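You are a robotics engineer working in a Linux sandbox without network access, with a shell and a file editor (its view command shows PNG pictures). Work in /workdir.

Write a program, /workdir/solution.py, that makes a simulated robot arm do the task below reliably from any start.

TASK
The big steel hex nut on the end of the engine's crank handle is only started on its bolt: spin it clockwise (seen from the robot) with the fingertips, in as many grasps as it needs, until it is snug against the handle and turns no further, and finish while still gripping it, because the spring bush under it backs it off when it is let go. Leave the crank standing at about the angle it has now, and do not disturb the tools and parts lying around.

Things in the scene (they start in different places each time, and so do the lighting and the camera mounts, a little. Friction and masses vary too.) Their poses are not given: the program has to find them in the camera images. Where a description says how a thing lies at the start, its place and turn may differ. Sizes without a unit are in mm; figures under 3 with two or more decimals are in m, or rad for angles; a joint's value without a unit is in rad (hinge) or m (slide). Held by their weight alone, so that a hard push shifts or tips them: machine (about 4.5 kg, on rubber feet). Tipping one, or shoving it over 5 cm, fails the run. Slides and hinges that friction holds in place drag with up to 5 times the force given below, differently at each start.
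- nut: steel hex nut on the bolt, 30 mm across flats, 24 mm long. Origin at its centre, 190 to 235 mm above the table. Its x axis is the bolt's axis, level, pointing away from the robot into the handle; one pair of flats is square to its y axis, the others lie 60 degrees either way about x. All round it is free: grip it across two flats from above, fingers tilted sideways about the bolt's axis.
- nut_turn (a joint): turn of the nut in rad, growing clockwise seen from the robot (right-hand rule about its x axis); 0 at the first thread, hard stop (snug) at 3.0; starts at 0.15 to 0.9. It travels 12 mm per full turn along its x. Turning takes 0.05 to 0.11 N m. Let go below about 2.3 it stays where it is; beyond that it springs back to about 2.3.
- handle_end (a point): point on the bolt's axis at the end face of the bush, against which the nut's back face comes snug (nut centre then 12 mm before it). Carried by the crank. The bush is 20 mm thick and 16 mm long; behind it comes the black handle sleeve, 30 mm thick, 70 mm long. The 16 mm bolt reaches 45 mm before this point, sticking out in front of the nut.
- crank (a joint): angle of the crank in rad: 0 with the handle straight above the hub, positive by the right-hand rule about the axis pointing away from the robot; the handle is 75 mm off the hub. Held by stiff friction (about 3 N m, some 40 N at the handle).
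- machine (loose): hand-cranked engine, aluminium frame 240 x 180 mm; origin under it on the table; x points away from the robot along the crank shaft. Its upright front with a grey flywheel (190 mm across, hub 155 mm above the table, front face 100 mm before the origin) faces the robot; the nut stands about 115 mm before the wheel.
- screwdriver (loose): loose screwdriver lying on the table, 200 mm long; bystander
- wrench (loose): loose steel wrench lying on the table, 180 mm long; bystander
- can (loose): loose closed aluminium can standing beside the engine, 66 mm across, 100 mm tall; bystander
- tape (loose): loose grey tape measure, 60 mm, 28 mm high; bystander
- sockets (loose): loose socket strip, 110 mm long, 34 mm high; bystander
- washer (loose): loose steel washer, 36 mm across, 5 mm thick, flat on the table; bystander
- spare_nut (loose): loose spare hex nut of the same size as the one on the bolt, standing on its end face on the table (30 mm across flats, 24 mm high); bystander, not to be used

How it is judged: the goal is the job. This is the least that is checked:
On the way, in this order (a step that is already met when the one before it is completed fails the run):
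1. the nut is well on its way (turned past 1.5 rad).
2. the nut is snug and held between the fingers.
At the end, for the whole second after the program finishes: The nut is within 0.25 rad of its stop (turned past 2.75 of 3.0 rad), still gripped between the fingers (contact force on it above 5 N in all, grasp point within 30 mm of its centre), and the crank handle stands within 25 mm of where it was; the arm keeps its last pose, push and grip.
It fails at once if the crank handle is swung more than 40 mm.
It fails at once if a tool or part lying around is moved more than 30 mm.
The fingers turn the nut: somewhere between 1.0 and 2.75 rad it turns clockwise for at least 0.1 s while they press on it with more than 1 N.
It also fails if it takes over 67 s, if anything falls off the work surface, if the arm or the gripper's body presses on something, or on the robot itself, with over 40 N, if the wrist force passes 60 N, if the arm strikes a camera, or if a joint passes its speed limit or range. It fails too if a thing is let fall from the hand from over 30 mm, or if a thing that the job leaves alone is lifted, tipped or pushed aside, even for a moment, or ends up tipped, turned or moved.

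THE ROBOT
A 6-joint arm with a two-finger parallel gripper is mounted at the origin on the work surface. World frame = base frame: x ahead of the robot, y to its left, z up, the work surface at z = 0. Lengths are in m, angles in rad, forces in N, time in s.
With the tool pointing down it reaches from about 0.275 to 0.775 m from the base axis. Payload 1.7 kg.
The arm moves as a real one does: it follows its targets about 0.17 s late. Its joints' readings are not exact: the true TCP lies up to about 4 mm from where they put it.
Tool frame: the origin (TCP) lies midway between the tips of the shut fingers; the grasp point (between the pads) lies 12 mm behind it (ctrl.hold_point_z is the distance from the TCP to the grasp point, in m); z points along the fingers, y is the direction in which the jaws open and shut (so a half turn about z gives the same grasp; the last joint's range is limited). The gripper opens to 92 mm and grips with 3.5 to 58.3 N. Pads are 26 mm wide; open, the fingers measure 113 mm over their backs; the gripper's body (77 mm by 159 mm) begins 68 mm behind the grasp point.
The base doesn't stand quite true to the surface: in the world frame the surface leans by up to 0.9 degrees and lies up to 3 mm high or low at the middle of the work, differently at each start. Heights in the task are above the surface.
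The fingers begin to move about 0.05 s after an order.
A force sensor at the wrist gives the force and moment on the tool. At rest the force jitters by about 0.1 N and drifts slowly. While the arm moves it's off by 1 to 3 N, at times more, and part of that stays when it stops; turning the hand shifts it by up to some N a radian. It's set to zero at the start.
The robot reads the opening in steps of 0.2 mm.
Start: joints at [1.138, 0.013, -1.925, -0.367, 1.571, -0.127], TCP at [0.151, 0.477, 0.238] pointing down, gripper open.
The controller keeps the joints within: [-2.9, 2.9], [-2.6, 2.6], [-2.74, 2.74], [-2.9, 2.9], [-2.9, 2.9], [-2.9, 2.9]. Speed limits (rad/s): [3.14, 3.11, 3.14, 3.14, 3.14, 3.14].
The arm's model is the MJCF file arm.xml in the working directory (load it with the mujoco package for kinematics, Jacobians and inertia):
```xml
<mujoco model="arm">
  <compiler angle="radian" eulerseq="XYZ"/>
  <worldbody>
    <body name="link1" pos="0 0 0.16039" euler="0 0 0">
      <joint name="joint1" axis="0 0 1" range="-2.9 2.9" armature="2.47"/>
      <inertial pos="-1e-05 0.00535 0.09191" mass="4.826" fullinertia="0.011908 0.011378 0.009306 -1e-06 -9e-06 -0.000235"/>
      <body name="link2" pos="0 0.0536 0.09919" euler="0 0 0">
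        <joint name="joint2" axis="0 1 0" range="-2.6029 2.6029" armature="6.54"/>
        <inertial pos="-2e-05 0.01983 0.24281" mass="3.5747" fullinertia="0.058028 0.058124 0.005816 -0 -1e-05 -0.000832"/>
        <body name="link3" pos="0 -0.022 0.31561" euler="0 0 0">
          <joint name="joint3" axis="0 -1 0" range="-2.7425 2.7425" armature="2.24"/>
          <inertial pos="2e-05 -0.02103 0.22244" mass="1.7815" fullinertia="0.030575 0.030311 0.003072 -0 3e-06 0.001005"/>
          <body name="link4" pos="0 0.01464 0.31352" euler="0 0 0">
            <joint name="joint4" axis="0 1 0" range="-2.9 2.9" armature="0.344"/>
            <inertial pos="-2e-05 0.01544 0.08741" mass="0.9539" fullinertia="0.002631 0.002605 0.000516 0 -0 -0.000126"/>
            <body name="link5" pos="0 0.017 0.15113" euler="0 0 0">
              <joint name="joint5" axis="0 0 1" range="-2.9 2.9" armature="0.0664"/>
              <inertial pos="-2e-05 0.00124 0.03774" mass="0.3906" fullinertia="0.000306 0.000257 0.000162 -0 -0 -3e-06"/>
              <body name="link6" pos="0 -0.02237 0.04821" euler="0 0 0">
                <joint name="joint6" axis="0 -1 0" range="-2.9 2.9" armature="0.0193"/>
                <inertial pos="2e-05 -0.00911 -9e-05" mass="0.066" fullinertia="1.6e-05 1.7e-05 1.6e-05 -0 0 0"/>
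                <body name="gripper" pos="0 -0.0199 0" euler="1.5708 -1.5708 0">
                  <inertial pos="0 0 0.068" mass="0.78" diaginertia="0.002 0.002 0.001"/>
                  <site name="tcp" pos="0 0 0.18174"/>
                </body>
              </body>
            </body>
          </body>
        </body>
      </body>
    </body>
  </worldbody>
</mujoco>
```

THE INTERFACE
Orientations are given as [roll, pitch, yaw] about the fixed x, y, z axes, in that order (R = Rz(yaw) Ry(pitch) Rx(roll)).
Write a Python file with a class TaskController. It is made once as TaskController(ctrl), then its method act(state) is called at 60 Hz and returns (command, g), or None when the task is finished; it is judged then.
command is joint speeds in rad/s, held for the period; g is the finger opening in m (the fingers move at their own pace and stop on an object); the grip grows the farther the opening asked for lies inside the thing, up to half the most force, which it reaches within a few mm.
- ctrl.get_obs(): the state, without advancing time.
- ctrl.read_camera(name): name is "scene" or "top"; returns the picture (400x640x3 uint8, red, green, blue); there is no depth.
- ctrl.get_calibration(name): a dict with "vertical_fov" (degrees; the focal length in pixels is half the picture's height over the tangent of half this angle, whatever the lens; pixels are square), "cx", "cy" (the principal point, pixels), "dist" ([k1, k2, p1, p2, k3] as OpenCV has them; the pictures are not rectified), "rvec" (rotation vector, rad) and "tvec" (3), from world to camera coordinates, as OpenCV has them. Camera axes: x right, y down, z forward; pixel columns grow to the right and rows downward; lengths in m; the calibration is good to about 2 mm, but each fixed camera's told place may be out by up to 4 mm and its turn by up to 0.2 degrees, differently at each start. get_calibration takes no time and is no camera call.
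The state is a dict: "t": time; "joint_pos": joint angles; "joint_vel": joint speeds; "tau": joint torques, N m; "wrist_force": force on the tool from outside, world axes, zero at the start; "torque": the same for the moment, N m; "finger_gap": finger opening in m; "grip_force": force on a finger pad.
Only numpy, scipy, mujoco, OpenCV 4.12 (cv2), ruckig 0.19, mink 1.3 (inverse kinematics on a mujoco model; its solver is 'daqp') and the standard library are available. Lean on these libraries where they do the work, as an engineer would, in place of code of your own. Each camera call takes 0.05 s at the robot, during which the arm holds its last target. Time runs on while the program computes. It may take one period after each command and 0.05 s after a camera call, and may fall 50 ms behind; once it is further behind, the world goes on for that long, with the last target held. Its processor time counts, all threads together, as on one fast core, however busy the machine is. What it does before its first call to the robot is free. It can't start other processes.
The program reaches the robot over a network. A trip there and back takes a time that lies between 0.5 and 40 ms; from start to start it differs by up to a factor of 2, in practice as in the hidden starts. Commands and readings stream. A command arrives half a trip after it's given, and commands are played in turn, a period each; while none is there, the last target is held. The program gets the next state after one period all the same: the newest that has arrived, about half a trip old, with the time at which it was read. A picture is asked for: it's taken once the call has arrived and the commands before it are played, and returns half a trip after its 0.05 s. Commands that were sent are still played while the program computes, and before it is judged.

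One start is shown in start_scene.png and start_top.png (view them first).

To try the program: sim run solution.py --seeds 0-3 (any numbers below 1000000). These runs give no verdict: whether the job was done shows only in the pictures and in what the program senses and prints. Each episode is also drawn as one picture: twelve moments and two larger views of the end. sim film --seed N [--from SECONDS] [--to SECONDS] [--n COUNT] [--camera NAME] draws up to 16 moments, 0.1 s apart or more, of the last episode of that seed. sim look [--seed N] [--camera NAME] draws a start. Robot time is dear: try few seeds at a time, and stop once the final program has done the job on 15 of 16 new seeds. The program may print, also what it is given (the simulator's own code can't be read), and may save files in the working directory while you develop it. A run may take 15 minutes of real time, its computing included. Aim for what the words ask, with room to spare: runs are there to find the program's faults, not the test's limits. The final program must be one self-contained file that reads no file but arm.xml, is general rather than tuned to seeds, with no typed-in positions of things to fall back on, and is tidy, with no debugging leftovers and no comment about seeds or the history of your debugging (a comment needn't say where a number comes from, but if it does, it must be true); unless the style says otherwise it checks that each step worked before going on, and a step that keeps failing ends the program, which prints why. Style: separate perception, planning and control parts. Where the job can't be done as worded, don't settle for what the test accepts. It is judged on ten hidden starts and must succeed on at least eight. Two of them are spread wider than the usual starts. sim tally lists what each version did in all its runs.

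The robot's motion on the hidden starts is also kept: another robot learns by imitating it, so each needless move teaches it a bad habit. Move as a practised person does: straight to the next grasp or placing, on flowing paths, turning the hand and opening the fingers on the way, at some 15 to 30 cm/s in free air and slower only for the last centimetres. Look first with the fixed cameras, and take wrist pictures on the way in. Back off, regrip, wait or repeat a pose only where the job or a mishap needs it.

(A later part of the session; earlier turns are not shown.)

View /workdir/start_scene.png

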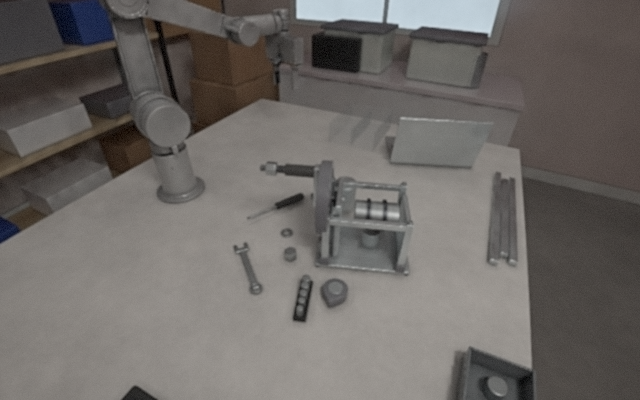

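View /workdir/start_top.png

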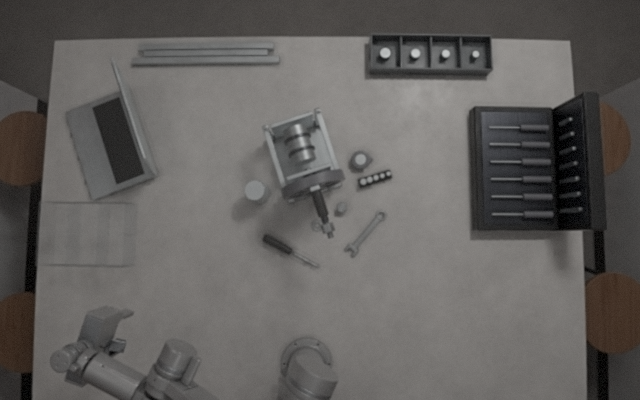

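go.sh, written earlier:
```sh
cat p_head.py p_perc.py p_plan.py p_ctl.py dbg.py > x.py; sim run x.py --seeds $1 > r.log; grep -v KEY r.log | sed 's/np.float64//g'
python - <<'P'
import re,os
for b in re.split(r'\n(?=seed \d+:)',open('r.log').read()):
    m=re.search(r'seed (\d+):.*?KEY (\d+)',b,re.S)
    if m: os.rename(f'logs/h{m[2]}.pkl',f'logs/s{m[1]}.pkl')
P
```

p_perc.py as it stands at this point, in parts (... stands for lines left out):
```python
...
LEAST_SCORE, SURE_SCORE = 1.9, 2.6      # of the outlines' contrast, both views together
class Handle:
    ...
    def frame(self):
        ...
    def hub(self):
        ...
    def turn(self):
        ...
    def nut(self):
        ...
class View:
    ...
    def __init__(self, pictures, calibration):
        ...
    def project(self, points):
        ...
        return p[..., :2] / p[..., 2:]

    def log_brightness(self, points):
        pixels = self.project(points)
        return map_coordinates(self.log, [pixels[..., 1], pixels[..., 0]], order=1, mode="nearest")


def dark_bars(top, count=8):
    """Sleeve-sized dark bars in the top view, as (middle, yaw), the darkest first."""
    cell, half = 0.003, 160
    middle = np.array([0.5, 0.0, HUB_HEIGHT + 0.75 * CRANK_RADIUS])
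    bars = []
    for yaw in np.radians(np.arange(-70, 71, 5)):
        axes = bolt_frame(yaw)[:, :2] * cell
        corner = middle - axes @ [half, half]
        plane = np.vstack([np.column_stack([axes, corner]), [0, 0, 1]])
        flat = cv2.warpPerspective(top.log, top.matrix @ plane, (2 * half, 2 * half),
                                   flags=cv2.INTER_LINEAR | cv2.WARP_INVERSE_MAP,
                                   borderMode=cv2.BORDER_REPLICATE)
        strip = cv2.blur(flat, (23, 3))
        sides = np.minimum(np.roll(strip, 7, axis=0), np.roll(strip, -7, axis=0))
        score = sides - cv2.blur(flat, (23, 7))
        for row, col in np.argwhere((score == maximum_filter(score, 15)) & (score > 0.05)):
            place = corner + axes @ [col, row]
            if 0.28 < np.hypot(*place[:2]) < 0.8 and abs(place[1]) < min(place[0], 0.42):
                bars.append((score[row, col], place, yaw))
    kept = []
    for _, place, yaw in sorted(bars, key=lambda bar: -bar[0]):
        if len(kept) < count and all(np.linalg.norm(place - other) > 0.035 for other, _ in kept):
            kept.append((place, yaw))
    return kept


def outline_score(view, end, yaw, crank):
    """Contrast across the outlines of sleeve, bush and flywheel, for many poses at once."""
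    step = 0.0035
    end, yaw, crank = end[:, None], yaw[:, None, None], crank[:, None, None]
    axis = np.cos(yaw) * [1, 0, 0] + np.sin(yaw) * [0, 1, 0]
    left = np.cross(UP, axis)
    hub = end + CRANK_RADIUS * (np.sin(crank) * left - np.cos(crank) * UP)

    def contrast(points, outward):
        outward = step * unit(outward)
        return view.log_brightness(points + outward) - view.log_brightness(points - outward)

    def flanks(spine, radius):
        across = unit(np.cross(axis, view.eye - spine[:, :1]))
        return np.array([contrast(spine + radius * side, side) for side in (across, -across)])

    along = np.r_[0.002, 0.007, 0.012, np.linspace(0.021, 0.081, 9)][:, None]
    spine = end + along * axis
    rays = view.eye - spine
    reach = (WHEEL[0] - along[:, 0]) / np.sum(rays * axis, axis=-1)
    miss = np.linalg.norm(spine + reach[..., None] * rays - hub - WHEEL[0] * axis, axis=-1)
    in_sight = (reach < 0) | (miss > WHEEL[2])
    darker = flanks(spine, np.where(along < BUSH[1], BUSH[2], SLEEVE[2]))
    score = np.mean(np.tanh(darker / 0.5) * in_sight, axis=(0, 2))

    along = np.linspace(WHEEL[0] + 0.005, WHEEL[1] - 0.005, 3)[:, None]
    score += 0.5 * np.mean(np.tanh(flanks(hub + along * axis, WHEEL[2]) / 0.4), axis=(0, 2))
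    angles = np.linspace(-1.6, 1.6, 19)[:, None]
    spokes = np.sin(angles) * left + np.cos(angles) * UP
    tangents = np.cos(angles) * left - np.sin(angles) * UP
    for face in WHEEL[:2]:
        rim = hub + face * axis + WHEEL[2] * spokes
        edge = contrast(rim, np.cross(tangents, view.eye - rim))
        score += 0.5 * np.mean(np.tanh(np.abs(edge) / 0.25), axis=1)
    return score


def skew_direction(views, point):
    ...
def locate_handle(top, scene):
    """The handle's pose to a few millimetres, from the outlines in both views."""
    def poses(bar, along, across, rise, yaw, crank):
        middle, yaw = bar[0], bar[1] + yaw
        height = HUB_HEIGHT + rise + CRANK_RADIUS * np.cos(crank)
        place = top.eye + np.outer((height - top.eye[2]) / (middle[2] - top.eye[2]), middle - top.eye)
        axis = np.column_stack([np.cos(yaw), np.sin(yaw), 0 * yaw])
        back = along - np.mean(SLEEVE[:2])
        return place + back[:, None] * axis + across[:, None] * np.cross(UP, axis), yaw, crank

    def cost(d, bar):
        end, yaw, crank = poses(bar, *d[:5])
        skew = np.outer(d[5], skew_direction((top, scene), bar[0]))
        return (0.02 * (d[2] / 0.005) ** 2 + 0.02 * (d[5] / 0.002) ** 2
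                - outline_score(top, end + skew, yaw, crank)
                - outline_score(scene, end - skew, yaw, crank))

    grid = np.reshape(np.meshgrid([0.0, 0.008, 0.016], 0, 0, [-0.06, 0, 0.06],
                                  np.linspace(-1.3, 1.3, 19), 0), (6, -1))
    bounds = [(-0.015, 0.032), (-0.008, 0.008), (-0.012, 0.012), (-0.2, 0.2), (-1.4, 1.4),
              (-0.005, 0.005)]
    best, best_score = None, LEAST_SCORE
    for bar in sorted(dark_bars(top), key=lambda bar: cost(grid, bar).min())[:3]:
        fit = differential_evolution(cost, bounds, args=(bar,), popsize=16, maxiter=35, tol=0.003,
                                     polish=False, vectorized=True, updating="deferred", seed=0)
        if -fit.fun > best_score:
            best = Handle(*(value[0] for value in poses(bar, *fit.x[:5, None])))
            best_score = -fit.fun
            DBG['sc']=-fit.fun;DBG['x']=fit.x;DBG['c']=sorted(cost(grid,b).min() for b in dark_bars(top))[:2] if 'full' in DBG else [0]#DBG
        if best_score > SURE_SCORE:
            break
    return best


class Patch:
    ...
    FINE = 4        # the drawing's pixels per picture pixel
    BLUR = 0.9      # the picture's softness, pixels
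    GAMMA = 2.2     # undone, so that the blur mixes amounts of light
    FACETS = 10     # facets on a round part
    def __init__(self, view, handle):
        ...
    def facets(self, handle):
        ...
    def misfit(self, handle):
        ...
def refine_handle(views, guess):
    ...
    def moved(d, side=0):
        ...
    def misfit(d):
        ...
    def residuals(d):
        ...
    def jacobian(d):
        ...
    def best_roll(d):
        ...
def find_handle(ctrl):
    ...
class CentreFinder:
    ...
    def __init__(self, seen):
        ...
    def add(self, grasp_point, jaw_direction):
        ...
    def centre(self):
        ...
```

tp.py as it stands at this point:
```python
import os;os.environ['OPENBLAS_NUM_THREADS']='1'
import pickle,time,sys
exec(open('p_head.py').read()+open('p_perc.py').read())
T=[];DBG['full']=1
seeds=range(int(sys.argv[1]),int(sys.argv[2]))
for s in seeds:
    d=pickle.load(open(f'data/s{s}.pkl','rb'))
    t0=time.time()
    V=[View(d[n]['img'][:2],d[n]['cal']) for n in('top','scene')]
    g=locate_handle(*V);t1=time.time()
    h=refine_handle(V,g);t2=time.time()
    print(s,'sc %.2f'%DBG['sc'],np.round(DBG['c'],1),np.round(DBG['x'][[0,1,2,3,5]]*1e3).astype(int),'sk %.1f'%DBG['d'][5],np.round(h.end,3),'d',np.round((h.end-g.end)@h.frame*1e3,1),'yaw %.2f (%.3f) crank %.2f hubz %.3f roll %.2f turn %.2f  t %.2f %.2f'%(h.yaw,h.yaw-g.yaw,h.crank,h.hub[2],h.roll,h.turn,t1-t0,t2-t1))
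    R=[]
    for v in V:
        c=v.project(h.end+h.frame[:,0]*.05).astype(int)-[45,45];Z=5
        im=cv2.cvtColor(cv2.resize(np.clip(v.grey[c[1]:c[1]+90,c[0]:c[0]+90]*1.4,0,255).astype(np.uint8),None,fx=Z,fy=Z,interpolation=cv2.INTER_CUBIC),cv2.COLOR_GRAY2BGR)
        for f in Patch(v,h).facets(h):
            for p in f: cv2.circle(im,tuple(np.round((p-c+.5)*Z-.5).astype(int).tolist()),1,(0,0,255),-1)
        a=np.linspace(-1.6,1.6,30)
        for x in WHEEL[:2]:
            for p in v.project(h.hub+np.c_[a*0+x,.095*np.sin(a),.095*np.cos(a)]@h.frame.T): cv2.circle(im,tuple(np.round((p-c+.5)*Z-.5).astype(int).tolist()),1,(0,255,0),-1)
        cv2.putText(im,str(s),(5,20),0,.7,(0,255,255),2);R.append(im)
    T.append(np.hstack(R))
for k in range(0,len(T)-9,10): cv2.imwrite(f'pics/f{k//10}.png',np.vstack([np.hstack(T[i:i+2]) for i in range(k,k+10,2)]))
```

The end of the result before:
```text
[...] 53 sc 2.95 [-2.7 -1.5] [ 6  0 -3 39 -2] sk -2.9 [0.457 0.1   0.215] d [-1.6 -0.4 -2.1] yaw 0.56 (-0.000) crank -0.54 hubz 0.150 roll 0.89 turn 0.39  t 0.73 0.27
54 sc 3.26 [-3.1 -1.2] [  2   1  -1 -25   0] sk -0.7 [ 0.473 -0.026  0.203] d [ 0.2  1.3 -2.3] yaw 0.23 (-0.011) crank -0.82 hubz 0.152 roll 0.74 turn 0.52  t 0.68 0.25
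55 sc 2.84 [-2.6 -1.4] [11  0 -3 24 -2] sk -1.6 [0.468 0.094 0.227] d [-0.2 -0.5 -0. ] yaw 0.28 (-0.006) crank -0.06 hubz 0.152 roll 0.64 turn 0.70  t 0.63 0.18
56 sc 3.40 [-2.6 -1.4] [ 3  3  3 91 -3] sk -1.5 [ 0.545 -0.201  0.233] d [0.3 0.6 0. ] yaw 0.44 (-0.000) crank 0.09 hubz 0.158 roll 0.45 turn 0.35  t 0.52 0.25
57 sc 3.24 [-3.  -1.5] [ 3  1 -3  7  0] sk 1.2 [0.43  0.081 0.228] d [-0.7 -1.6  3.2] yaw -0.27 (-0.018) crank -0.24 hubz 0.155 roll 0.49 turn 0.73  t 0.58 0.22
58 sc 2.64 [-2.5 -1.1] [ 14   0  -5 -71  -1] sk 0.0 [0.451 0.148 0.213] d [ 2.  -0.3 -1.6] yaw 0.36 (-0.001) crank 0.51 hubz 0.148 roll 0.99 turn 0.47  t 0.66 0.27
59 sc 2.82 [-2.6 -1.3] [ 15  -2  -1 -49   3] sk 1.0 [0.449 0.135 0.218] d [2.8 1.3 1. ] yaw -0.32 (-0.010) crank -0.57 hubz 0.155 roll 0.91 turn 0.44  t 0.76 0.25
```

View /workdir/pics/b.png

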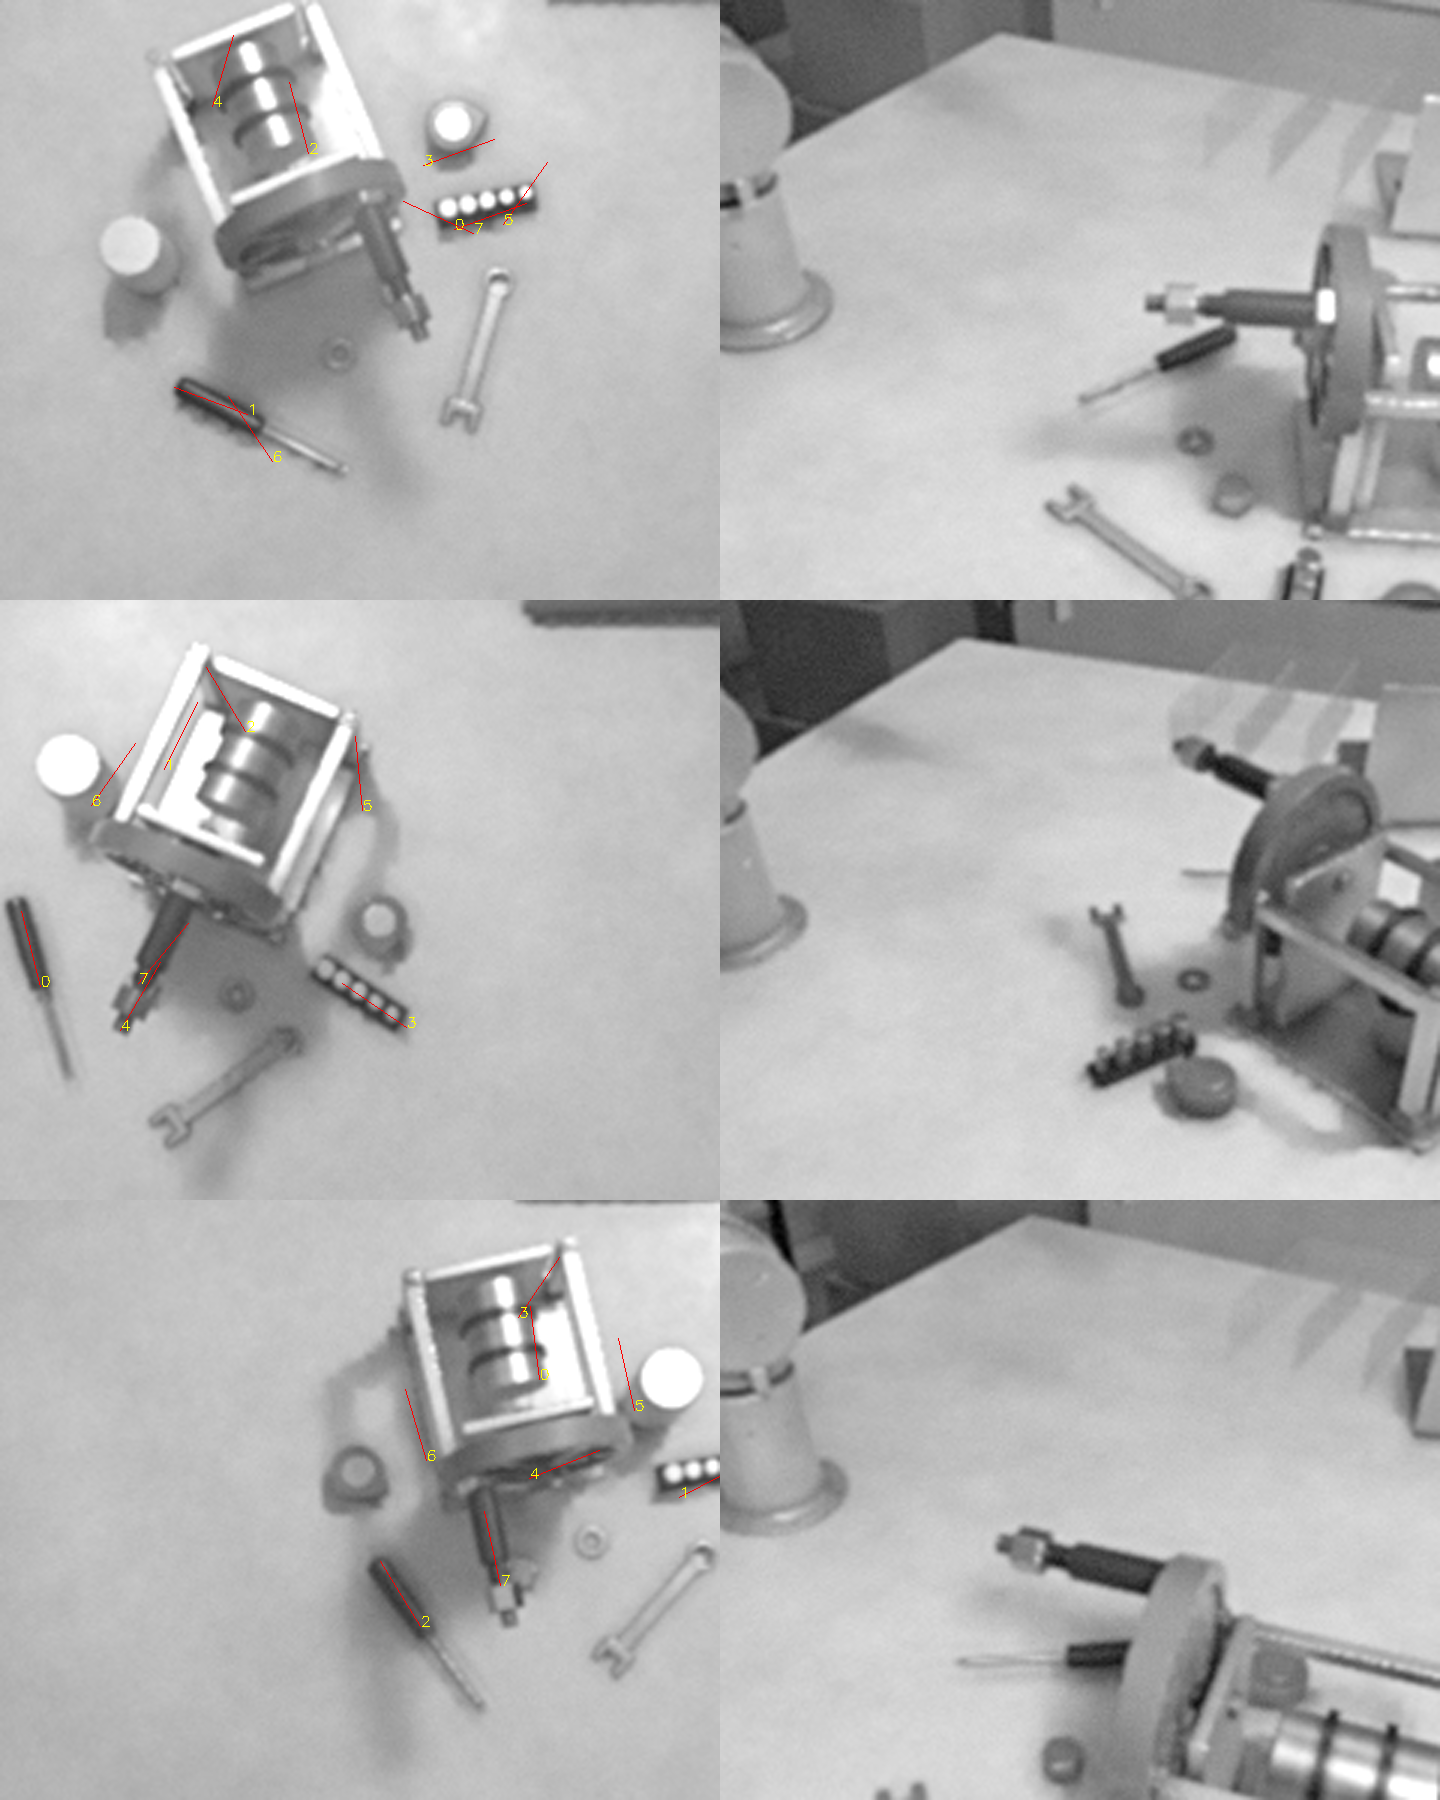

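```bash
cd /workdir; python - <<'E'
s=open('p_perc.py').read()
a=s.index("def dark_bars");b=s.index("def outline_score")
s=s[:a]+'''def bar_darkness(view, plane, size):
    """How much darker than its two sides a sleeve would be at each cell of a level grid.

    The plane's columns are the step along the sleeve, the step across it and the first cell.
    """
    flat = cv2.warpPerspective(view.log, view.matrix @ np.vstack([plane, [0, 0, 1]]), (size, size),
                               flags=cv2.INTER_LINEAR | cv2.WARP_INVERSE_MAP,
                               borderMode=cv2.BORDER_REPLICATE)
    cell = np.linalg.norm(plane[:, 0])
    sight = view.eye - plane @ [size / 2, size / 2, 1]
    half_width = SLEEVE[2] / cell * np.hypot(sight @ plane[:, 1] / cell, sight[2]) / sight[2]
    length = 2 * int((SLEEVE[1] - SLEEVE[0]) / cell / 2) + 1
    core = cv2.blur(flat, (length, 2 * round(0.55 * half_width) + 1))
    strip = cv2.blur(flat, (length, 1))
    offset = round(1.4 * half_width)
    return sum(np.minimum(np.roll(strip, side, axis=0) - core, 0.6) for side in (offset, -offset))


def dark_bars(views, count=12):
    """Places within the arm's reach where both views show a dark bar, as (middle, yaw)."""
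    cell, size = 0.004, 220
    bars = []
    for yaw in np.radians(np.arange(-60, 61, 7.5)):
        axes = bolt_frame(yaw)[:, :2] * cell
        corner = [0.5, 0.0, 0.0] - axes @ [size / 2, size / 2]
        heights = HUB_HEIGHT + CRANK_RADIUS * np.linspace(0.35, 1.1, 9)
        planes = [np.column_stack([axes, corner + height * UP]) for height in heights]
        scores = np.array([sum(bar_darkness(view, plane, size) for view in views) for plane in planes])
        best = scores.max(axis=0)
        for row, col in np.argwhere((best == maximum_filter(best, 11)) & (best > 0.4)):
            place = planes[scores[:, row, col].argmax()] @ [col, row, 1]
            if 0.3 < np.hypot(*place[:2]) < 0.78 and abs(place[1]) < min(place[0], 0.4):
                bars.append((best[row, col], place, yaw))
    kept = []
    for _, place, yaw in sorted(bars, key=lambda bar: -bar[0]):
        if len(kept) < count and all(np.linalg.norm(place - other) > 0.025 or abs(yaw - turned) > 0.2
                                     for other, turned in kept):
            kept.append((place, yaw))
    return kept


'''+s[b:]
s=s.replace("dark_bars(top)","dark_bars((top, scene))").replace("[0.0, 0.008, 0.016]","[0.0, 0.009, 0.018]").replace("(-0.015, 0.032)","(-0.02, 0.036)").replace("(-0.2, 0.2)","(-0.25, 0.25)")
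s=s.replace("#DBG\n        if best_score",";DBG['rank']=[i for i,b in enumerate(dark_bars((top,scene))) if np.allclose(b[0],bar[0]) and b[1]==bar[1]] if 'full' in DBG else 0#DBG\n        if best_score")
open('p_perc.py','w').write(s)
E
sed -i "s/np.round(DBG\['c'\],1),/np.round(DBG['c'],1),DBG['rank'],/" tp.py; (python tp.py 0 30 > a.log & python tp.py 30 60 > b.log; wait); cat a.log b.log
```

```text
0 sc 2.94 [-2.3 -2. ] [2] [20  3  4 32  1] sk 2.2 [ 0.497 -0.117  0.222] d [ 0.2 -0.1  1.4] yaw 0.01 (-0.023) crank 0.63 hubz 0.161 roll 0.45 turn 0.88  t 1.52 0.25
1 sc 2.90 [-2.6 -2.3] [5] [-2  4 -2 -1 -1] sk -1.1 [0.455 0.188 0.219] d [ 0.5 -0.6 -0.2] yaw 0.39 (-0.003) crank -0.49 hubz 0.153 roll -0.02 turn 0.47  t 1.27 0.21
2 sc 3.47 [-3.1 -2.5] [3] [ 19  -2   0 124   1] sk 1.6 [0.493 0.014 0.23 ] d [ 0.2 -2.8  2. ] yaw -0.27 (-0.003) crank 0.21 hubz 0.157 roll 0.08 turn 0.90  t 1.25 0.22
3 sc 3.23 [-2.6 -2.3] [3] [ 6  4 -1  7  2] sk -0.3 [ 0.465 -0.014  0.204] d [-1.   1.5 -3.8] yaw -0.26 (-0.006) crank -0.77 hubz 0.150 roll 0.76 turn 0.48  t 1.53 0.26
4 sc 3.23 [-2.1 -2. ] [1] [  24    1    5 -242   -1] sk 0.8 [0.565 0.025 0.234] d [-2.2  0.3  0.3] yaw -0.53 (-0.025) crank 0.20 hubz 0.160 roll 0.80 turn 0.60  t 1.63 0.29
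5 sc 2.99 [-2.3 -2.3] [7] [  0   6  -1 -93   0] sk 0.6 [0.502 0.23  0.202] d [-2.1  0.5  1.2] yaw 0.02 (-0.021) crank -0.89 hubz 0.155 roll 0.58 turn 0.42  t 1.67 0.21
6 sc 3.15 [-2.8 -2.3] [1] [  10   -1    3 -107   -1] sk -0.5 [ 0.415 -0.168  0.201] d [-1.1  0.4 -0.9] yaw 0.02 (-0.005) crank 0.95 hubz 0.157 roll 0.70 turn 0.80  t 1.77 0.28
7 sc 2.86 [-2.6 -2.1] [0] [20 -1  3 46 -2] sk -2.5 [0.433 0.175 0.229] d [ 1.5 -1.8  1.7] yaw -0.09 (-0.001) crank -0.37 hubz 0.159 roll 0.42 turn 0.79  t 1.77 0.28
8 sc 3.22 [-2.7 -2.2] [2] [-2  5 -4  9 -1] sk -1.6 [0.455 0.055 0.205] d [-0.3 -0.8 -1. ] yaw 0.13 (-0.005) crank 0.73 hubz 0.150 roll 0.14 turn 0.46  t 1.78 0.26
9 sc 2.84 [-2.2 -2.1] [1] [-7  2  2 -9  2] sk 3.0 [ 0.486 -0.05   0.225] d [1.3 0.3 0.4] yaw 0.50 (-0.010) crank 0.43 hubz 0.157 roll 0.26 turn 0.87  t 1.63 0.30
10 sc 3.01 [-2.6 -2.3] [1] [  12    0    3 -134   -2] sk -1.5 [ 0.49  -0.057  0.234] d [-0.1  0.4  1.3] yaw -0.26 (0.002) crank 0.02 hubz 0.159 roll 0.56 turn 0.54  t 1.21 0.23
11 sc 3.35 [-2.5 -2.5] [1] [-12   2  -4  85  -1] sk -0.6 [0.458 0.156 0.206] d [-0.2 -1.4 -0.3] yaw 0.08 (-0.001) crank -0.75 hubz 0.151 roll 0.09 turn 0.84  t 1.35 0.21
12 sc 3.02 [-2.7 -2.2] [1] [ 9 -4 -2 75  1] sk -0.7 [0.416 0.241 0.217] d [-1.  -0.8 -3.1] yaw 0.36 (0.020) crank -0.45 hubz 0.150 roll 0.17 turn 0.63  t 1.51 0.24
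13 sc 3.10 [-2.6 -2.5] [1] [ -5   2   0 102   2] sk 0.7 [0.565 0.1   0.208] d [-0.2 -0.4  2.9] yaw -0.17 (-0.006) crank -0.84 hubz 0.158 roll 0.16 turn 0.90  t 1.66 0.26
14 sc 3.29 [-3.1 -2.3] [0] [ 20   0  -1 -24   0] sk 0.3 [ 0.443 -0.108  0.226] d [ 0.2 -0.  -0.7] yaw -0.29 (-0.003) crank 0.27 hubz 0.153 roll 0.72 turn 0.45  t 1.79 0.24
15 sc 3.15 [-2.9 -2.3] [0] [16  0 -2 12  0] sk -0.4 [0.441 0.163 0.228] d [-0.4 -0.2  0.5] yaw -0.27 (-0.019) crank 0.14 hubz 0.154 roll 0.53 turn 0.39  t 1.80 0.27
16 sc 3.40 [-2.6 -2.4] [3] [   9    2    2 -154   -3] sk -2.7 [ 0.488 -0.073  0.229] d [ 0.1  0.1 -1.2] yaw -0.03 (-0.004) crank 0.24 hubz 0.156 roll 0.29 turn 0.15  t 1.71 0.27
17 sc 3.35 [-2.7 -2.2] [1] [ 16   5  -4 -47  -1] sk -0.9 [ 0.474 -0.085  0.216] d [1.6 0.1 1.7] yaw -0.06 (-0.010) crank -0.56 hubz 0.152 roll 0.93 turn 0.45  t 1.85 0.26
18 sc 2.84 [-2.6 -2. ] [0] [ 1  0 -1 23 -1] sk -2.7 [0.479 0.071 0.198] d [-0.  -1.2 -1.3] yaw 0.03 (0.007) crank 0.92 hubz 0.153 roll 0.36 turn 0.48  t 1.25 0.23
19 sc 3.11 [-2.9 -2.2] [0] [ 22  -2   2 -66   1] sk 0.2 [0.553 0.23  0.228] d [-0.  -0.7  1.3] yaw -0.59 (-0.003) crank -0.39 hubz 0.158 roll 0.27 turn 0.66  t 1.35 0.22
20 sc 3.59 [-3.1 -2.7] [0] [ 17   4   0 -40  -1] sk -0.5 [0.446 0.004 0.227] d [-0.6 -0.2 -1.9] yaw -0.17 (-0.003) crank -0.18 hubz 0.153 roll -0.02 turn 0.16  t 1.55 0.27
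21 sc 2.71 [-2.3 -2.1] [1] [16  3  1 78  0] sk 1.7 [0.514 0.179 0.232] d [ 1.4 -5.   3.9] yaw -0.44 (0.008) crank 0.26 hubz 0.160 roll 0.92 turn 0.66  t 1.62 0.29
22 sc 3.55 [-2.9 -2.3] [1] [ 19   3   0 -98  -1] sk -0.7 [ 0.446 -0.144  0.23 ] d [0.8 0.1 0.7] yaw -0.24 (-0.013) crank -0.09 hubz 0.155 roll 0.71 turn 0.80  t 1.57 0.31
23 sc 3.28 [-2.8 -2.3] [0] [ 6 -1  5 59 -1] sk -1.6 [0.529 0.031 0.231] d [-0.  -0.8 -0.4] yaw -0.35 (-0.012) crank 0.29 hubz 0.159 roll 0.10 turn 0.86  t 1.76 0.29
24 sc 3.41 [-2.7 -2.3] [0] [24  0 -5 33  1] sk 0.4 [ 0.467 -0.087  0.223] d [-2.3  0.4 -1.2] yaw -0.50 (-0.009) crank 0.14 hubz 0.149 roll 0.72 turn 0.58  t 1.84 0.26
25 sc 2.61 [-2.  -1.6] [0] [ 18  -3 -10  71   0] sk 0.1 [ 0.482 -0.131  0.191] d [ 2.   1.3 -2. ] yaw 0.18 (-0.020) crank -0.88 hubz 0.143 roll 0.45 turn 0.29  t 1.60 0.32
26 sc 3.20 [-2.6 -2.1] [3] [  1   3  -2 -28  -2] sk -2.6 [ 0.474 -0.163  0.213] d [-0.5 -0.1 -0.6] yaw 0.36 (-0.006) crank 0.63 hubz 0.152 roll 0.05 turn 0.47  t 1.30 0.23
27 sc 3.27 [-3.1 -2.4] [0] [18 -1  4 48  0] sk -0.6 [ 0.452 -0.129  0.205] d [-0.3 -0.3 -2.6] yaw -0.61 (-0.007) crank 0.86 hubz 0.156 roll 0.47 turn 0.66  t 1.51 0.29
28 sc 2.63 [-2.4 -1.8] [0] [ 17   3   0 -57  -1] sk -1.7 [0.532 0.157 0.202] d [-1.   0.9 -1.6] yaw -0.33 (-0.015) crank -0.88 hubz 0.154 roll 0.61 turn 0.44  t 1.72 0.24
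29 sc 3.20 [-2.2 -2.1] [3] [ 4  6 -8 58  0] sk -0.8 [0.518 0.172 0.204] d [ 0.1  2.5 -1.5] yaw -0.23 (-0.028) crank -0.68 hubz 0.146 roll 0.45 turn 0.15  t 1.55 0.21
30 sc 3.48 [-3.1 -2.7] [1] [ 4  0 -3 17 -2] sk -2.4 [ 0.461 -0.051  0.213] d [-1.   1.2 -2.6] yaw -0.25 (-0.002) crank 0.57 hubz 0.150 roll 0.86 turn 0.29  t 1.64 0.20
31 sc 3.15 [-2.6 -2.1] [0] [ 16   0   5 -79   2] sk 2.4 [ 0.449 -0.029  0.23 ] d [ 0.6 -2.3 -0.1] yaw -0.21 (-0.001) crank 0.37 hubz 0.160 roll 0.30 turn 0.90  t 1.17 0.22
32 sc 3.53 [-3.  -2.5] [3] [ 17   2   0 -27   2] sk 0.8 [ 0.503 -0.034  0.226] d [-1.5 -0.2  1.8] yaw -0.16 (-0.004) crank 0.38 hubz 0.157 roll 0.12 turn 0.79  t 1.36 0.22
33 sc 3.15 [-2.4 -2.3] [0] [ 15  -1  -2 240  -1] sk -0.1 [ 0.487 -0.047  0.228] d [-0.9  1.1 -0.1] yaw -0.03 (-0.007) crank 0.14 hubz 0.153 roll 0.64 turn 0.50  t 1.60 0.27
34 sc 2.72 [-2.5 -2. ] [0] [19 -1  0 60 -2] sk -0.9 [0.437 0.058 0.23 ] d [1.  0.3 0.1] yaw 0.05 (-0.010) crank -0.06 hubz 0.155 roll 0.79 turn 0.85  t 1.69 0.26
35 sc 3.12 [-2.8 -2.6] [2] [  24    0   -2 -128    0] sk 0.2 [ 0.519 -0.037  0.205] d [-3.6 -1.6  0.1] yaw 0.53 (-0.001) crank -0.81 hubz 0.153 roll 0.42 turn 0.18  t 1.60 0.28
36 sc 3.12 [-2.9 -2.3] [0] [19  1  1 33 -1] sk -0.7 [0.5   0.033 0.226] d [ 0.1  0.4 -0.6] yaw 0.16 (-0.009) crank 0.34 hubz 0.155 roll 0.85 turn 0.51  t 1.76 0.29
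37 sc 3.14 [-2.5 -2.1] [2] [12  7 -3 70 -1] sk -2.5 [ 0.492 -0.023  0.222] d [ 1.4 -0.5  1.2] yaw -0.20 (-0.008) crank -0.38 hubz 0.153 roll 0.07 turn 0.45  t 1.72 0.29
38 sc 3.42 [-2.7 -1.7] [0] [15 -4 -4 65  1] sk 3.0 [ 0.434 -0.059  0.2  ] d [-0.6  0.7 -0.4] yaw -0.21 (-0.014) crank 0.85 hubz 0.150 roll 0.97 turn 0.15  t 1.62 0.27
39 sc 3.16 [-2.6 -2.3] [0] [  20   -1    1 -111   -3] sk -2.4 [0.45  0.062 0.229] d [ 1.4  1.6 -1.2] yaw 0.01 (-0.009) crank 0.17 hubz 0.155 roll 0.01 turn 0.88  t 1.53 0.20
40 sc 3.16 [-2.6 -2. ] [3] [10  6  2 -2 -4] sk -1.5 [0.504 0.059 0.228] d [1.9 1.5 1.1] yaw -0.41 (-0.018) crank 0.37 hubz 0.158 roll 0.81 turn 0.43  t 1.28 0.23
41 sc 2.88 [-2.4 -1.6] [2] [ 5  1  1 10 -2] sk -0.1 [ 0.561 -0.034  0.214] d [ 1.9  0.4 -0.6] yaw 0.39 (-0.008) crank 0.67 hubz 0.155 roll -0.01 turn 0.36  t 1.34 0.21
42 sc 2.90 [-2.1 -1.8] [4] [23 -4  4 71  0] sk -0.5 [0.486 0.048 0.21 ] d [ 1.4 -0.2 -1.1] yaw 0.46 (-0.008) crank -0.81 hubz 0.158 roll -0.01 turn 0.80  t 1.24 0.22
43 sc 3.19 [-2.2 -1.9] [0] [ 15   0   6 224  -2] sk -0.7 [ 0.432 -0.122  0.235] d [0.5 1.  0.3] yaw -0.16 (0.007) crank 0.16 hubz 0.161 roll 0.58 turn 0.42  t 1.73 0.29
44 sc 3.35 [-2.8 -2.3] [2] [17  5  0 23  0] sk -0.5 [ 0.464 -0.097  0.214] d [ 2.4 -0.7 -0. ] yaw 0.27 (-0.017) crank -0.66 hubz 0.155 roll 0.08 turn 0.75  t 1.91 0.30
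45 sc 2.86 [-2.1 -2. ] [2] [  20    2    8 -124    0] sk 1.4 [0.498 0.064 0.238] d [ 2.3  0.6 -0.2] yaw 0.12 (-0.018) crank 0.00 hubz 0.163 roll 0.85 turn 0.85  t 1.77 0.29
46 sc 2.91 [-2.7 -1.8] [1] [  1   2  -1 -12  -1] sk -1.0 [ 0.495 -0.234  0.203] d [-1.2 -0.1 -0.6] yaw 0.38 (-0.001) crank 0.86 hubz 0.154 roll 0.80 turn 0.90  t 1.76 0.31
47 sc 2.82 [-2.5 -1.9] [0] [ 2  1 -4 58  4] sk 4.2 [0.431 0.127 0.198] d [-0.5 -1.1  1.7] yaw -0.09 (-0.018) crank 0.94 hubz 0.153 roll 0.32 turn 0.43  t 1.83 0.26
48 sc 3.06 [-2.4 -2. ] [0] [18  5 -2 37  0] sk 0.1 [ 0.477 -0.141  0.226] d [ 2.3 -1.3  0.7] yaw 0.29 (-0.007) crank 0.29 hubz 0.154 roll -0.00 turn 0.75  t 1.25 0.24
49 sc 2.83 [-2.6 -2.1] [0] [16  0  4 19  0] sk 0.6 [0.511 0.081 0.23 ] d [ 0.5 -0.2 -0.3] yaw 0.14 (-0.014) crank 0.28 hubz 0.158 roll 0.61 turn 0.33  t 1.54 0.26
50 sc 3.26 [-2.9 -2.6] [3] [-3  3  1 53 -2] sk -2.5 [0.535 0.032 0.221] d [ 2.2 -0.7  0. ] yaw 0.44 (-0.009) crank -0.52 hubz 0.156 roll 0.08 turn 0.60  t 1.78 0.29
51 sc 3.01 [-2.1 -2.1] [3] [  6   4  -6 -60   2] sk 2.8 [0.513 0.028 0.214] d [-1.6 -0.8  0.8] yaw 0.06 (-0.005) crank 0.55 hubz 0.150 roll 0.86 turn 0.31  t 1.68 0.25
52 sc 3.33 [-2.8 -2.8] [1] [14  1  1 84 -2] sk -0.8 [0.526 0.099 0.23 ] d [-0.7 -0.7 -1.1] yaw -0.31 (0.004) crank 0.08 hubz 0.155 roll -0.00 turn 0.90  t 1.55 0.28
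53 sc 2.95 [-2.7 -2.1] [3] [ 9  3 -3 47 -2] sk -3.6 [0.457 0.1   0.215] d [-0.9 -0.5 -1.1] yaw 0.56 (-0.007) crank -0.54 hubz 0.151 roll 0.90 turn 0.39  t 1.61 0.24
54 sc 3.26 [-3.2 -1.8] [0] [  2   0  -1 -23   0] sk -0.9 [ 0.474 -0.028  0.204] d [ 0.5 -1.  -0.7] yaw 0.23 (-0.003) crank -0.83 hubz 0.153 roll 0.71 turn 0.49  t 1.46 0.20
55 sc 2.84 [-2.3 -2. ] [3] [13  4 -3 22 -3] sk -1.0 [0.469 0.094 0.227] d [ 0.4 -0.9  0. ] yaw 0.28 (-0.002) crank -0.05 hubz 0.152 roll 0.61 turn 0.66  t 1.84 0.24
56 sc 3.39 [-2.3 -2.3] [4] [ 7  6  2 45 -3] sk -1.9 [ 0.545 -0.202  0.233] d [ 0.5 -0.2  0.6] yaw 0.43 (-0.008) crank 0.11 hubz 0.158 roll 0.45 turn 0.34  t 1.28 0.24
57 sc 3.24 [-2.7 -2.3] [3] [  0   5  -1 -11   1] sk 1.0 [0.431 0.08  0.229] d [ 0.  -1.7  2.5] yaw -0.28 (-0.003) crank -0.21 hubz 0.156 roll 0.55 turn 0.76  t 1.60 0.29
58 sc 2.63 [-2.4 -2.2] [1] [  0  -2  -6 104   0] sk 0.1 [0.452 0.148 0.214] d [ 2.7 -0.  -0.7] yaw 0.36 (-0.004) crank 0.50 hubz 0.149 roll -0.02 turn 0.53  t 1.78 0.25
59 sc 2.82 [-2.6 -2.3] [1] [-3  0 -1 78  3] sk 1.4 [0.449 0.135 0.218] d [2.3 1.1 1. ] yaw -0.33 (-0.011) crank -0.57 hubz 0.155 roll 0.91 turn 0.43  t 1.70 0.27
```

```bash
cd /workdir; python - <<'E'
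import re
s=''.join(open(f).read() for f in('p_head.py','p_perc.py','p_plan.py','p_ctl.py'))
s=''.join(l for l in s.splitlines(True) if '#DBG' not in l)
s=re.sub(r'\n{4,}','\n\n\n',s)
open('solution.py','w').write(s)
E
awk 'length>100{print FILENAME": "FNR}' solution.py; cat solution.py | sed -n '1,125p;255,420p'
cat > hold.py <<'E'

_j=TaskController.job
def job(s):
    yield from _j(s)
    p=s.senses.point;a=(s.senses.load(10).round(1))
    for i in range(70): yield np.zeros(6),GRIP_GAP
    print('hold',a,s.senses.load(10).round(1),((s.senses.point-p)*1e3).round(1),s.senses.gap,s.senses.grip)
TaskController.job=job
E
cp dbg.py dbg0.py; cat hold.py dbg0.py > dbg.py; bash go.sh 21,41,46,27 | grep -v drawn
```

```text
solution.py: 88
solution.py: 147
solution.py: 155
solution.py: 208
solution.py: 791
"""Spin the hex nut on the engine's crank handle until it is snug, and keep holding it.

Perception fits a model of the handle to the two fixed cameras, planning picks the
grasps and strokes, and control carries them out, yielding to the wrist force.
"""
from collections import deque
from dataclasses import dataclass

import cv2
import mujoco
import numpy as np
from ruckig import ControlInterface, InputParameter, OutputParameter, Result, Ruckig, Trajectory
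from scipy.interpolate import BPoly, CubicSpline
from scipy.ndimage import map_coordinates, maximum_filter
from scipy.optimize import differential_evolution
from scipy.spatial.transform import Rotation

cv2.setNumThreads(1)

DT = 1 / 60
UP = np.array([0.0, 0.0, 1.0])

# Parts on the bolt's axis as (front, back, radius), measured from the bush's end face.
BOLT = (-0.045, 0.0, 0.008)
BUSH = (0.0, 0.016, 0.010)
SLEEVE = (0.016, 0.086, 0.015)
WHEEL = (0.099, 0.127, 0.095)
NUT_FLATS = 0.030
NUT_LENGTH = 0.024
NUT_LEAD = 0.012 / (2 * np.pi)      # travel per radian
FLAT_STEP = np.pi / 3               # the hexagon repeats after this turn
START_SPAN = (0.15, 0.9)            # the nut's turn at the start
START_TURN = np.mean(START_SPAN)
SPRING_TURN = 2.3                   # let go beyond this, the nut springs back
SNUG_TURN = 3.0
HUB_HEIGHT = 0.155
CRANK_RADIUS = 0.075


class TaskFailed(Exception):
    """A step could not be done; the message says why."""


def unit(v):
    return v / np.linalg.norm(v, axis=-1, keepdims=True)


def wrap(angle, period):
    return (angle + period / 2) % period - period / 2


def bolt_frame(yaw):
    """Columns: along the bolt (away from the robot), to the left, up."""
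    c, s = np.cos(yaw), np.sin(yaw)
    return np.array([[c, -s, 0.0], [s, c, 0.0], [0.0, 0.0, 1.0]])


def nut_offset(turn):
    """Place of the nut's centre along the bolt, from the bush's end face."""
    return -NUT_LENGTH / 2 - (SNUG_TURN - turn) * NUT_LEAD


# ---------------------------------------------------------------- perception

LEAST_SCORE, SURE_SCORE = 1.9, 2.6      # of the outlines' contrast, both views together


@dataclass
class Handle:
    """The crank handle and its nut as the cameras see them."""
    end: np.ndarray         # centre of the bush's end face
    yaw: float              # heading of the bolt's axis
    crank: float
    roll: float = 0.0       # roll about the bolt at which a pair of flats faces sideways

    @property
    def frame(self):
        return bolt_frame(self.yaw)

    @property
    def hub(self):
        """Point of the crank shaft's axis that is abreast of the bush's end face."""
        return self.end - self.frame @ [0, -np.sin(self.crank), np.cos(self.crank)] * CRANK_RADIUS

    @property
    def turn(self):
        """The nut's turn on its thread; it starts within a span of less than one flat."""
        return np.clip(START_TURN + wrap(self.roll - self.crank - START_TURN, FLAT_STEP), *START_SPAN)

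    @property
    def nut(self):
        return self.end + self.frame[:, 0] * nut_offset(self.turn)


class View:
    """An undistorted grey picture with its pinhole camera."""

    def __init__(self, pictures, calibration):
        grey = np.mean(pictures, axis=(0, 3), dtype=np.float32)
        focal = grey.shape[0] / 2 / np.tan(np.radians(calibration["vertical_fov"]) / 2)
        k = np.array([[focal, 0, calibration["cx"]], [0, focal, calibration["cy"]], [0, 0, 1]])
        maps = cv2.initUndistortRectifyMap(k, np.asarray(calibration["dist"], float), None, k,
                                           grey.shape[::-1], cv2.CV_32FC1)
        self.grey = cv2.remap(grey, *maps, cv2.INTER_CUBIC, borderMode=cv2.BORDER_REPLICATE)
        self.log = cv2.GaussianBlur(np.log(np.maximum(self.grey, 0) + 10), (0, 0), 0.7)
        rotation = cv2.Rodrigues(np.asarray(calibration["rvec"], float))[0]
        shift = np.asarray(calibration["tvec"], float).ravel()
        self.matrix = k @ np.column_stack([rotation, shift])
        self.eye = -rotation.T @ shift

    def project(self, points):
        p = points @ self.matrix[:, :3].T + self.matrix[:, 3]
        return p[..., :2] / p[..., 2:]

    def log_brightness(self, points):
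        pixels = self.project(points)
        return map_coordinates(self.log, [pixels[..., 1], pixels[..., 0]], order=1, mode="nearest")


def bar_darkness(view, plane, size):
    """How much darker than its two sides a sleeve would be at each cell of a level grid.

    The plane's columns are the step along the sleeve, the step across it and the first cell.
    """
    flat = cv2.warpPerspective(view.log, view.matrix @ np.vstack([plane, [0, 0, 1]]), (size, size),
        mask = np.zeros(self.size[::-1], np.uint8)
        cv2.fillConvexPoly(mask, np.round(outline - self.corner).astype(np.int32), 1)
        angles = np.linspace(0, 2 * np.pi, 32)
        ring = np.column_stack([0 * angles, np.cos(angles), np.sin(angles)]) @ handle.frame.T
        rims = [handle.hub + face * axis + (WHEEL[2] + 0.007) * ring for face in WHEEL[:2]]
        if (view.eye - handle.hub) @ axis > WHEEL[0]:
            wheel = np.round(view.project(np.vstack(rims)) - self.corner).astype(np.int32)
            cv2.fillConvexPoly(mask, cv2.convexHull(wheel), 0)
        self.rows, self.cols = np.nonzero(mask)
        grey = map_coordinates(view.grey, [self.rows + self.corner[1], self.cols + self.corner[0]],
                               order=0, mode="nearest").clip(0).astype(float)
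        self.seen = (grey / 100) ** self.GAMMA * 100 / self.GAMMA
        self.ramps = np.column_stack([self.rows, self.cols]) / self.size.max() - 0.5
        fine = np.indices(self.size[::-1] * self.FINE) // self.FINE
        self.pixel_of_fine = fine[0] * self.size[0] + fine[1]
        self.weights = np.ones(len(self.seen))

    def facets(self, handle):
        """The facets that face the camera, the farthest part's first."""
        frame = handle.frame
        eye = (self.view.eye - handle.end) @ frame
        nut = nut_offset(START_TURN) + np.array([-0.5, 0.5]) * NUT_LENGTH
        facing = np.arctan2(eye[2], eye[1])
        parts = [(BOLT[0], nut[0], BOLT[2], self.FACETS, facing),
                 (*nut, NUT_FLATS / np.sqrt(3), 6, handle.roll + FLAT_STEP / 2),
                 (nut[1], BUSH[1], BUSH[2], self.FACETS, facing),
                 (*SLEEVE, self.FACETS, facing)]
        for front, back, radius, sides, roll in parts if eye[0] > 0 else parts[::-1]:
            if sides != 6:
                radius /= np.cos(np.pi / sides)
            angles = roll + np.arange(sides + 1) * 2 * np.pi / sides
            ring = np.column_stack([0 * angles, np.cos(angles), np.sin(angles)]) * radius
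            ends = np.array([ring + [front, 0, 0], ring + [back, 0, 0]])
            a, b = self.view.project(handle.end + ends @ frame.T)
            yield b if eye[0] > 0 else a
            for i in np.flatnonzero((ring[:-1] + ring[1:]) @ eye > 0):
                yield np.array([a[i], a[i + 1], b[i + 1], b[i]])

    def misfit(self, handle):
        """Picture less drawing, for each pixel of the patch."""
        labels = np.zeros(self.pixel_of_fine.shape, np.uint8)
        for count, facet in enumerate(self.facets(handle), start=2):
            fine = (facet - self.corner + 0.5) * self.FINE - 0.5
            cv2.fillConvexPoly(labels, np.round(fine * 16).astype(np.int32), count - 1, shift=4)
        cover = np.bincount((self.pixel_of_fine * count + labels).ravel(),
                            minlength=self.size.prod() * count)
        cover = cover.astype(np.float32).reshape(*self.size[::-1], count) / self.FINE ** 2
        cover = cv2.GaussianBlur(cover, (5, 5), self.BLUR)[self.rows, self.cols]
        basis = np.column_stack([cover, cover[:, :1] * self.ramps])
        weighted = basis.T * self.weights
        ridge = 0.03 * np.eye(basis.shape[1])
        values = self.seen - self.seen.mean()
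        return values - basis @ np.linalg.solve(weighted @ basis + ridge, weighted @ values)


def refine_handle(views, guess):
    """Fit the drawing to both pictures, which also gives the hexagon's roll."""
    patches = [Patch(view, guess) for view in views]
    skew = skew_direction(views, guess.end)
    scale = np.array([0.001, 0.001, 0.001, 0.015, 0.08, 0.001])

    def moved(d, side=0):
        d = d * scale
        return Handle(guess.end + d[:3] + side * d[5] * skew, guess.yaw + d[3], guess.crank, d[4])

    def misfit(d):
        return np.concatenate([patch.misfit(moved(d, side)) * np.sqrt(patch.weights)
                               for patch, side in zip(patches, (1, -1))])

    def residuals(d):
        return np.r_[misfit(d), 3.0 * d[[0, 1, 2, 3, 5]]]

    def jacobian(d):
        return np.column_stack([residuals(d + e) - residuals(d - e) for e in 0.5 * np.eye(6)])

    def best_roll(d):
        trials = np.tile(d, (10, 1))
        trials[:, 4] = np.arange(10) * FLAT_STEP / 10 / scale[4]
        return min(trials, key=lambda trial: np.sum(misfit(trial) ** 2))

    d = np.zeros(6)
    for step in range(7):
        if step in (0, 3):
            d = best_roll(d)
        d -= np.clip(np.linalg.lstsq(jacobian(d), residuals(d), rcond=None)[0], -3, 3)
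        if step in (1, 3):
            for patch, side in zip(patches, (1, -1)):
                patch.weights = 1 / (1 + (patch.misfit(moved(d, side)) / 12) ** 2)
    handle = moved(d)
    handle.yaw = (handle.yaw + guess.yaw) / 2       # the guess also draws on the wide flywheel
    return handle


def find_handle(ctrl):
    """Look with both cameras; None if the handle is not seen."""
    views = [View([ctrl.read_camera(name) for _ in range(2)], ctrl.get_calibration(name))
             for name in ("top", "scene")]
    guess = locate_handle(*views)
    return None if guess is None else refine_handle(views, guess)


class CentreFinder:
    """The nut's centre by touch: while gripped, it lies in the plane midway between the pads."""

    def __init__(self, seen):
        self.normal = 0.1 * np.eye(3)
        self.sum = self.normal @ seen

    def add(self, grasp_point, jaw_direction):
        plane = np.outer(jaw_direction, jaw_direction)
        self.normal += plane
        self.sum += plane @ grasp_point

    def centre(self):
        return np.linalg.solve(self.normal, self.sum)


# ------------------------------------------------------------------ planning

MOST_TILT = 1.2
LEAD_IN = 0.1           # the hand turns this far while the fingers close
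OVERRUN = 0.2           # room kept beyond the expected stop
SPRING_MARGIN = 0.1     # the nut is let go at least this far short of the spring


class Arm:
    """Kinematics of the grasp point between the pads."""

    def __init__(self, hold_point_z):
        self.model = mujoco.MjModel.from_xml_path("arm.xml")
        self.model.site("tcp").pos[2] -= abs(hold_point_z)
        self.data = mujoco.MjData(self.model)
        self.site = self.model.site("tcp").id

    def pose(self, q):
        self.data.qpos[:] = q
        mujoco.mj_kinematics(self.model, self.data)
        site = self.data.site(self.site)
        return site.xpos.copy(), site.xmat.reshape(3, 3).copy()

    def jacobian(self, q):
        self.pose(q)
        mujoco.mj_comPos(self.model, self.data)
        jacobian = np.zeros((6, 6))
        mujoco.mj_jacSite(self.model, self.data, jacobian[:3], jacobian[3:], self.site)
        return jacobian

    def solve(self, q, point, rotation, steps=4):
        """Joint angles near q for the pose, and the error that is left."""
        for _ in range(steps):
            at, facing = self.pose(q)
            error = np.r_[point - at, Rotation.from_matrix(rotation @ facing.T).as_rotvec()]
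            if np.linalg.norm(error) < 1e-6:
                break
            jacobian = self.jacobian(q)
            step = jacobian.T @ np.linalg.solve(jacobian @ jacobian.T + 1e-5 * np.eye(6), error)
            q = q + step / max(1.0, np.abs(step).max() / 0.3)
        return q, np.linalg.norm(error)

    def comfortable(self, q):
        """Well within the joint ranges, far from singular, the wrist high and off the base."""
        if np.any(np.abs(q) > self.model.jnt_range[:, 1] - 0.15):
            return False
        if np.linalg.svd(self.jacobian(q), compute_uv=False)[-1] < 0.07:
            return False
        wrist = self.data.body("link4").xpos
seed 21: ran (17.67 s, 0.52 s of it while the program computed)
  peaks (forces smoothed over 0.04 s; joint_speed as a share of its limit): {'wrist_N': 8.3, 'joint_speed': 0.42}
  printed:
    stroke Stroke(start=(-0.08941349112597086), stop=(1.1931975511965975)) turn 1.97 travel 1.27 gap 0.031439 [ 0.0199041  -0.56061849 -2.05732335]
    stroke Stroke(start=(-0.9011975511965977), stop=(1.2)) turn 2.87 travel 2.17 gap 0.031017 [-9.62630238e-04 -5.72655054e-01 -2.06247762e+00]
    The nut is snug and held, after 2.17 rad in 2 grasps.
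    hold [ 1.9 -1.1 -2.5  0.7] [-7.2 -1.3  2.2  0.7] [ 0.2  0.  -0. ] 0.031017 29.138877806605592
    H [0.514 0.18  0.231] yaw -0.434 coarse -0.441 crank 0.25 roll 0.96 raw turn 0.70 score 2.71
seed 41: ran (16.48 s, 0.6 s of it while the program computed)
  peaks (forces smoothed over 0.04 s; joint_speed as a share of its limit): {'wrist_N': 12.29, 'joint_speed': 0.42}
  printed:
    stroke Stroke(start=(-1.0850257465993598), stop=(0.549598775598299)) turn 1.95 travel 1.62 gap 0.030384 [-0.0145209  -3.63506161  2.67358567]
    stroke Stroke(start=(-0.4975987755982987), stop=(1.1520000000000001)) turn 3.06 travel 2.73 gap 0.029962000000000003 [ 0.07164677 -3.67588752  2.65125809]
    The nut is snug and held, after 2.73 rad in 2 grasps.
    hold [-2.9 -3.1  2.9  1.3] [-3.7 -2.4  6.3  1.2] [ 0.  -0.  -0.1] 0.029962000000000003 29.146292475052178
    H [ 0.56  -0.034  0.213] yaw 0.405 coarse 0.398 crank 0.68 roll -0.04 raw turn 0.33 score 2.89
seed 46: ran (22.91 s, 0.53 s of it while the program computed)
  peaks (forces smoothed over 0.04 s; joint_speed as a share of its limit): {'wrist_N': 10.63, 'joint_speed': 0.44}
  printed:
    stroke Stroke(start=(-0.3008420632413785), stop=(0.5495987755982987)) turn 1.74 travel 0.84 gap 0.032705 [-1.49303718e-04  1.80686254e+00  2.06976732e+00]
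    stroke Stroke(start=(-0.4975987755982989), stop=(0.96)) turn 3.18 travel 2.28 gap 0.033127000000000004 [0.07345389 1.84298582 2.33371242]
    stroke Stroke(start=(-0.15082084452955014), stop=(0.96)) turn 3.07 travel 3.22 gap 0.029962000000000003 [-0.00422229  1.87589326  2.34690966]
    The nut is snug and held, after 3.22 rad in 3 grasps.
    hold [-1.3 -5.   4.2  1.2] [-0.2 -2.8  6.2  1.2] [-0.  -0.1 -0.1] 0.029962000000000003 29.52155789360404
    H [ 0.495 -0.234  0.203] yaw 0.383 coarse 0.385 crank 0.86 roll 0.85 raw turn 1.03 score 2.92
seed 27: ran (15.57 s, 0.5 s of it while the program computed)
  peaks (forces smoothed over 0.04 s; joint_speed as a share of its limit): {'wrist_N': 8.91, 'joint_speed': 0.42}
  printed:
    stroke Stroke(start=(-0.5873391340789076), stop=(0.5735987755982989)) turn 1.79 travel 1.15 gap 0.030595 [-0.00550028  2.32795532 -0.01632455]
    stroke Stroke(start=(-0.47359877559829877), stop=(1.2)) turn 3.06 travel 2.42 gap 0.029962000000000003 [0.02989911 2.38063491 0.05663291]
    The nut is snug and held, after 2.42 rad in 2 grasps.
    hold [ 1.1 -0.5 -0.5  1.3] [ 1.2 -1.5 -3.4  1.2] [0.  0.  0.1] 0.029962000000000003 29.157515913248062
    H [ 0.452 -0.129  0.205] yaw -0.616 coarse -0.609 crank 0.86 roll 0.46 raw turn 0.64 score 3.27
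4 run
```

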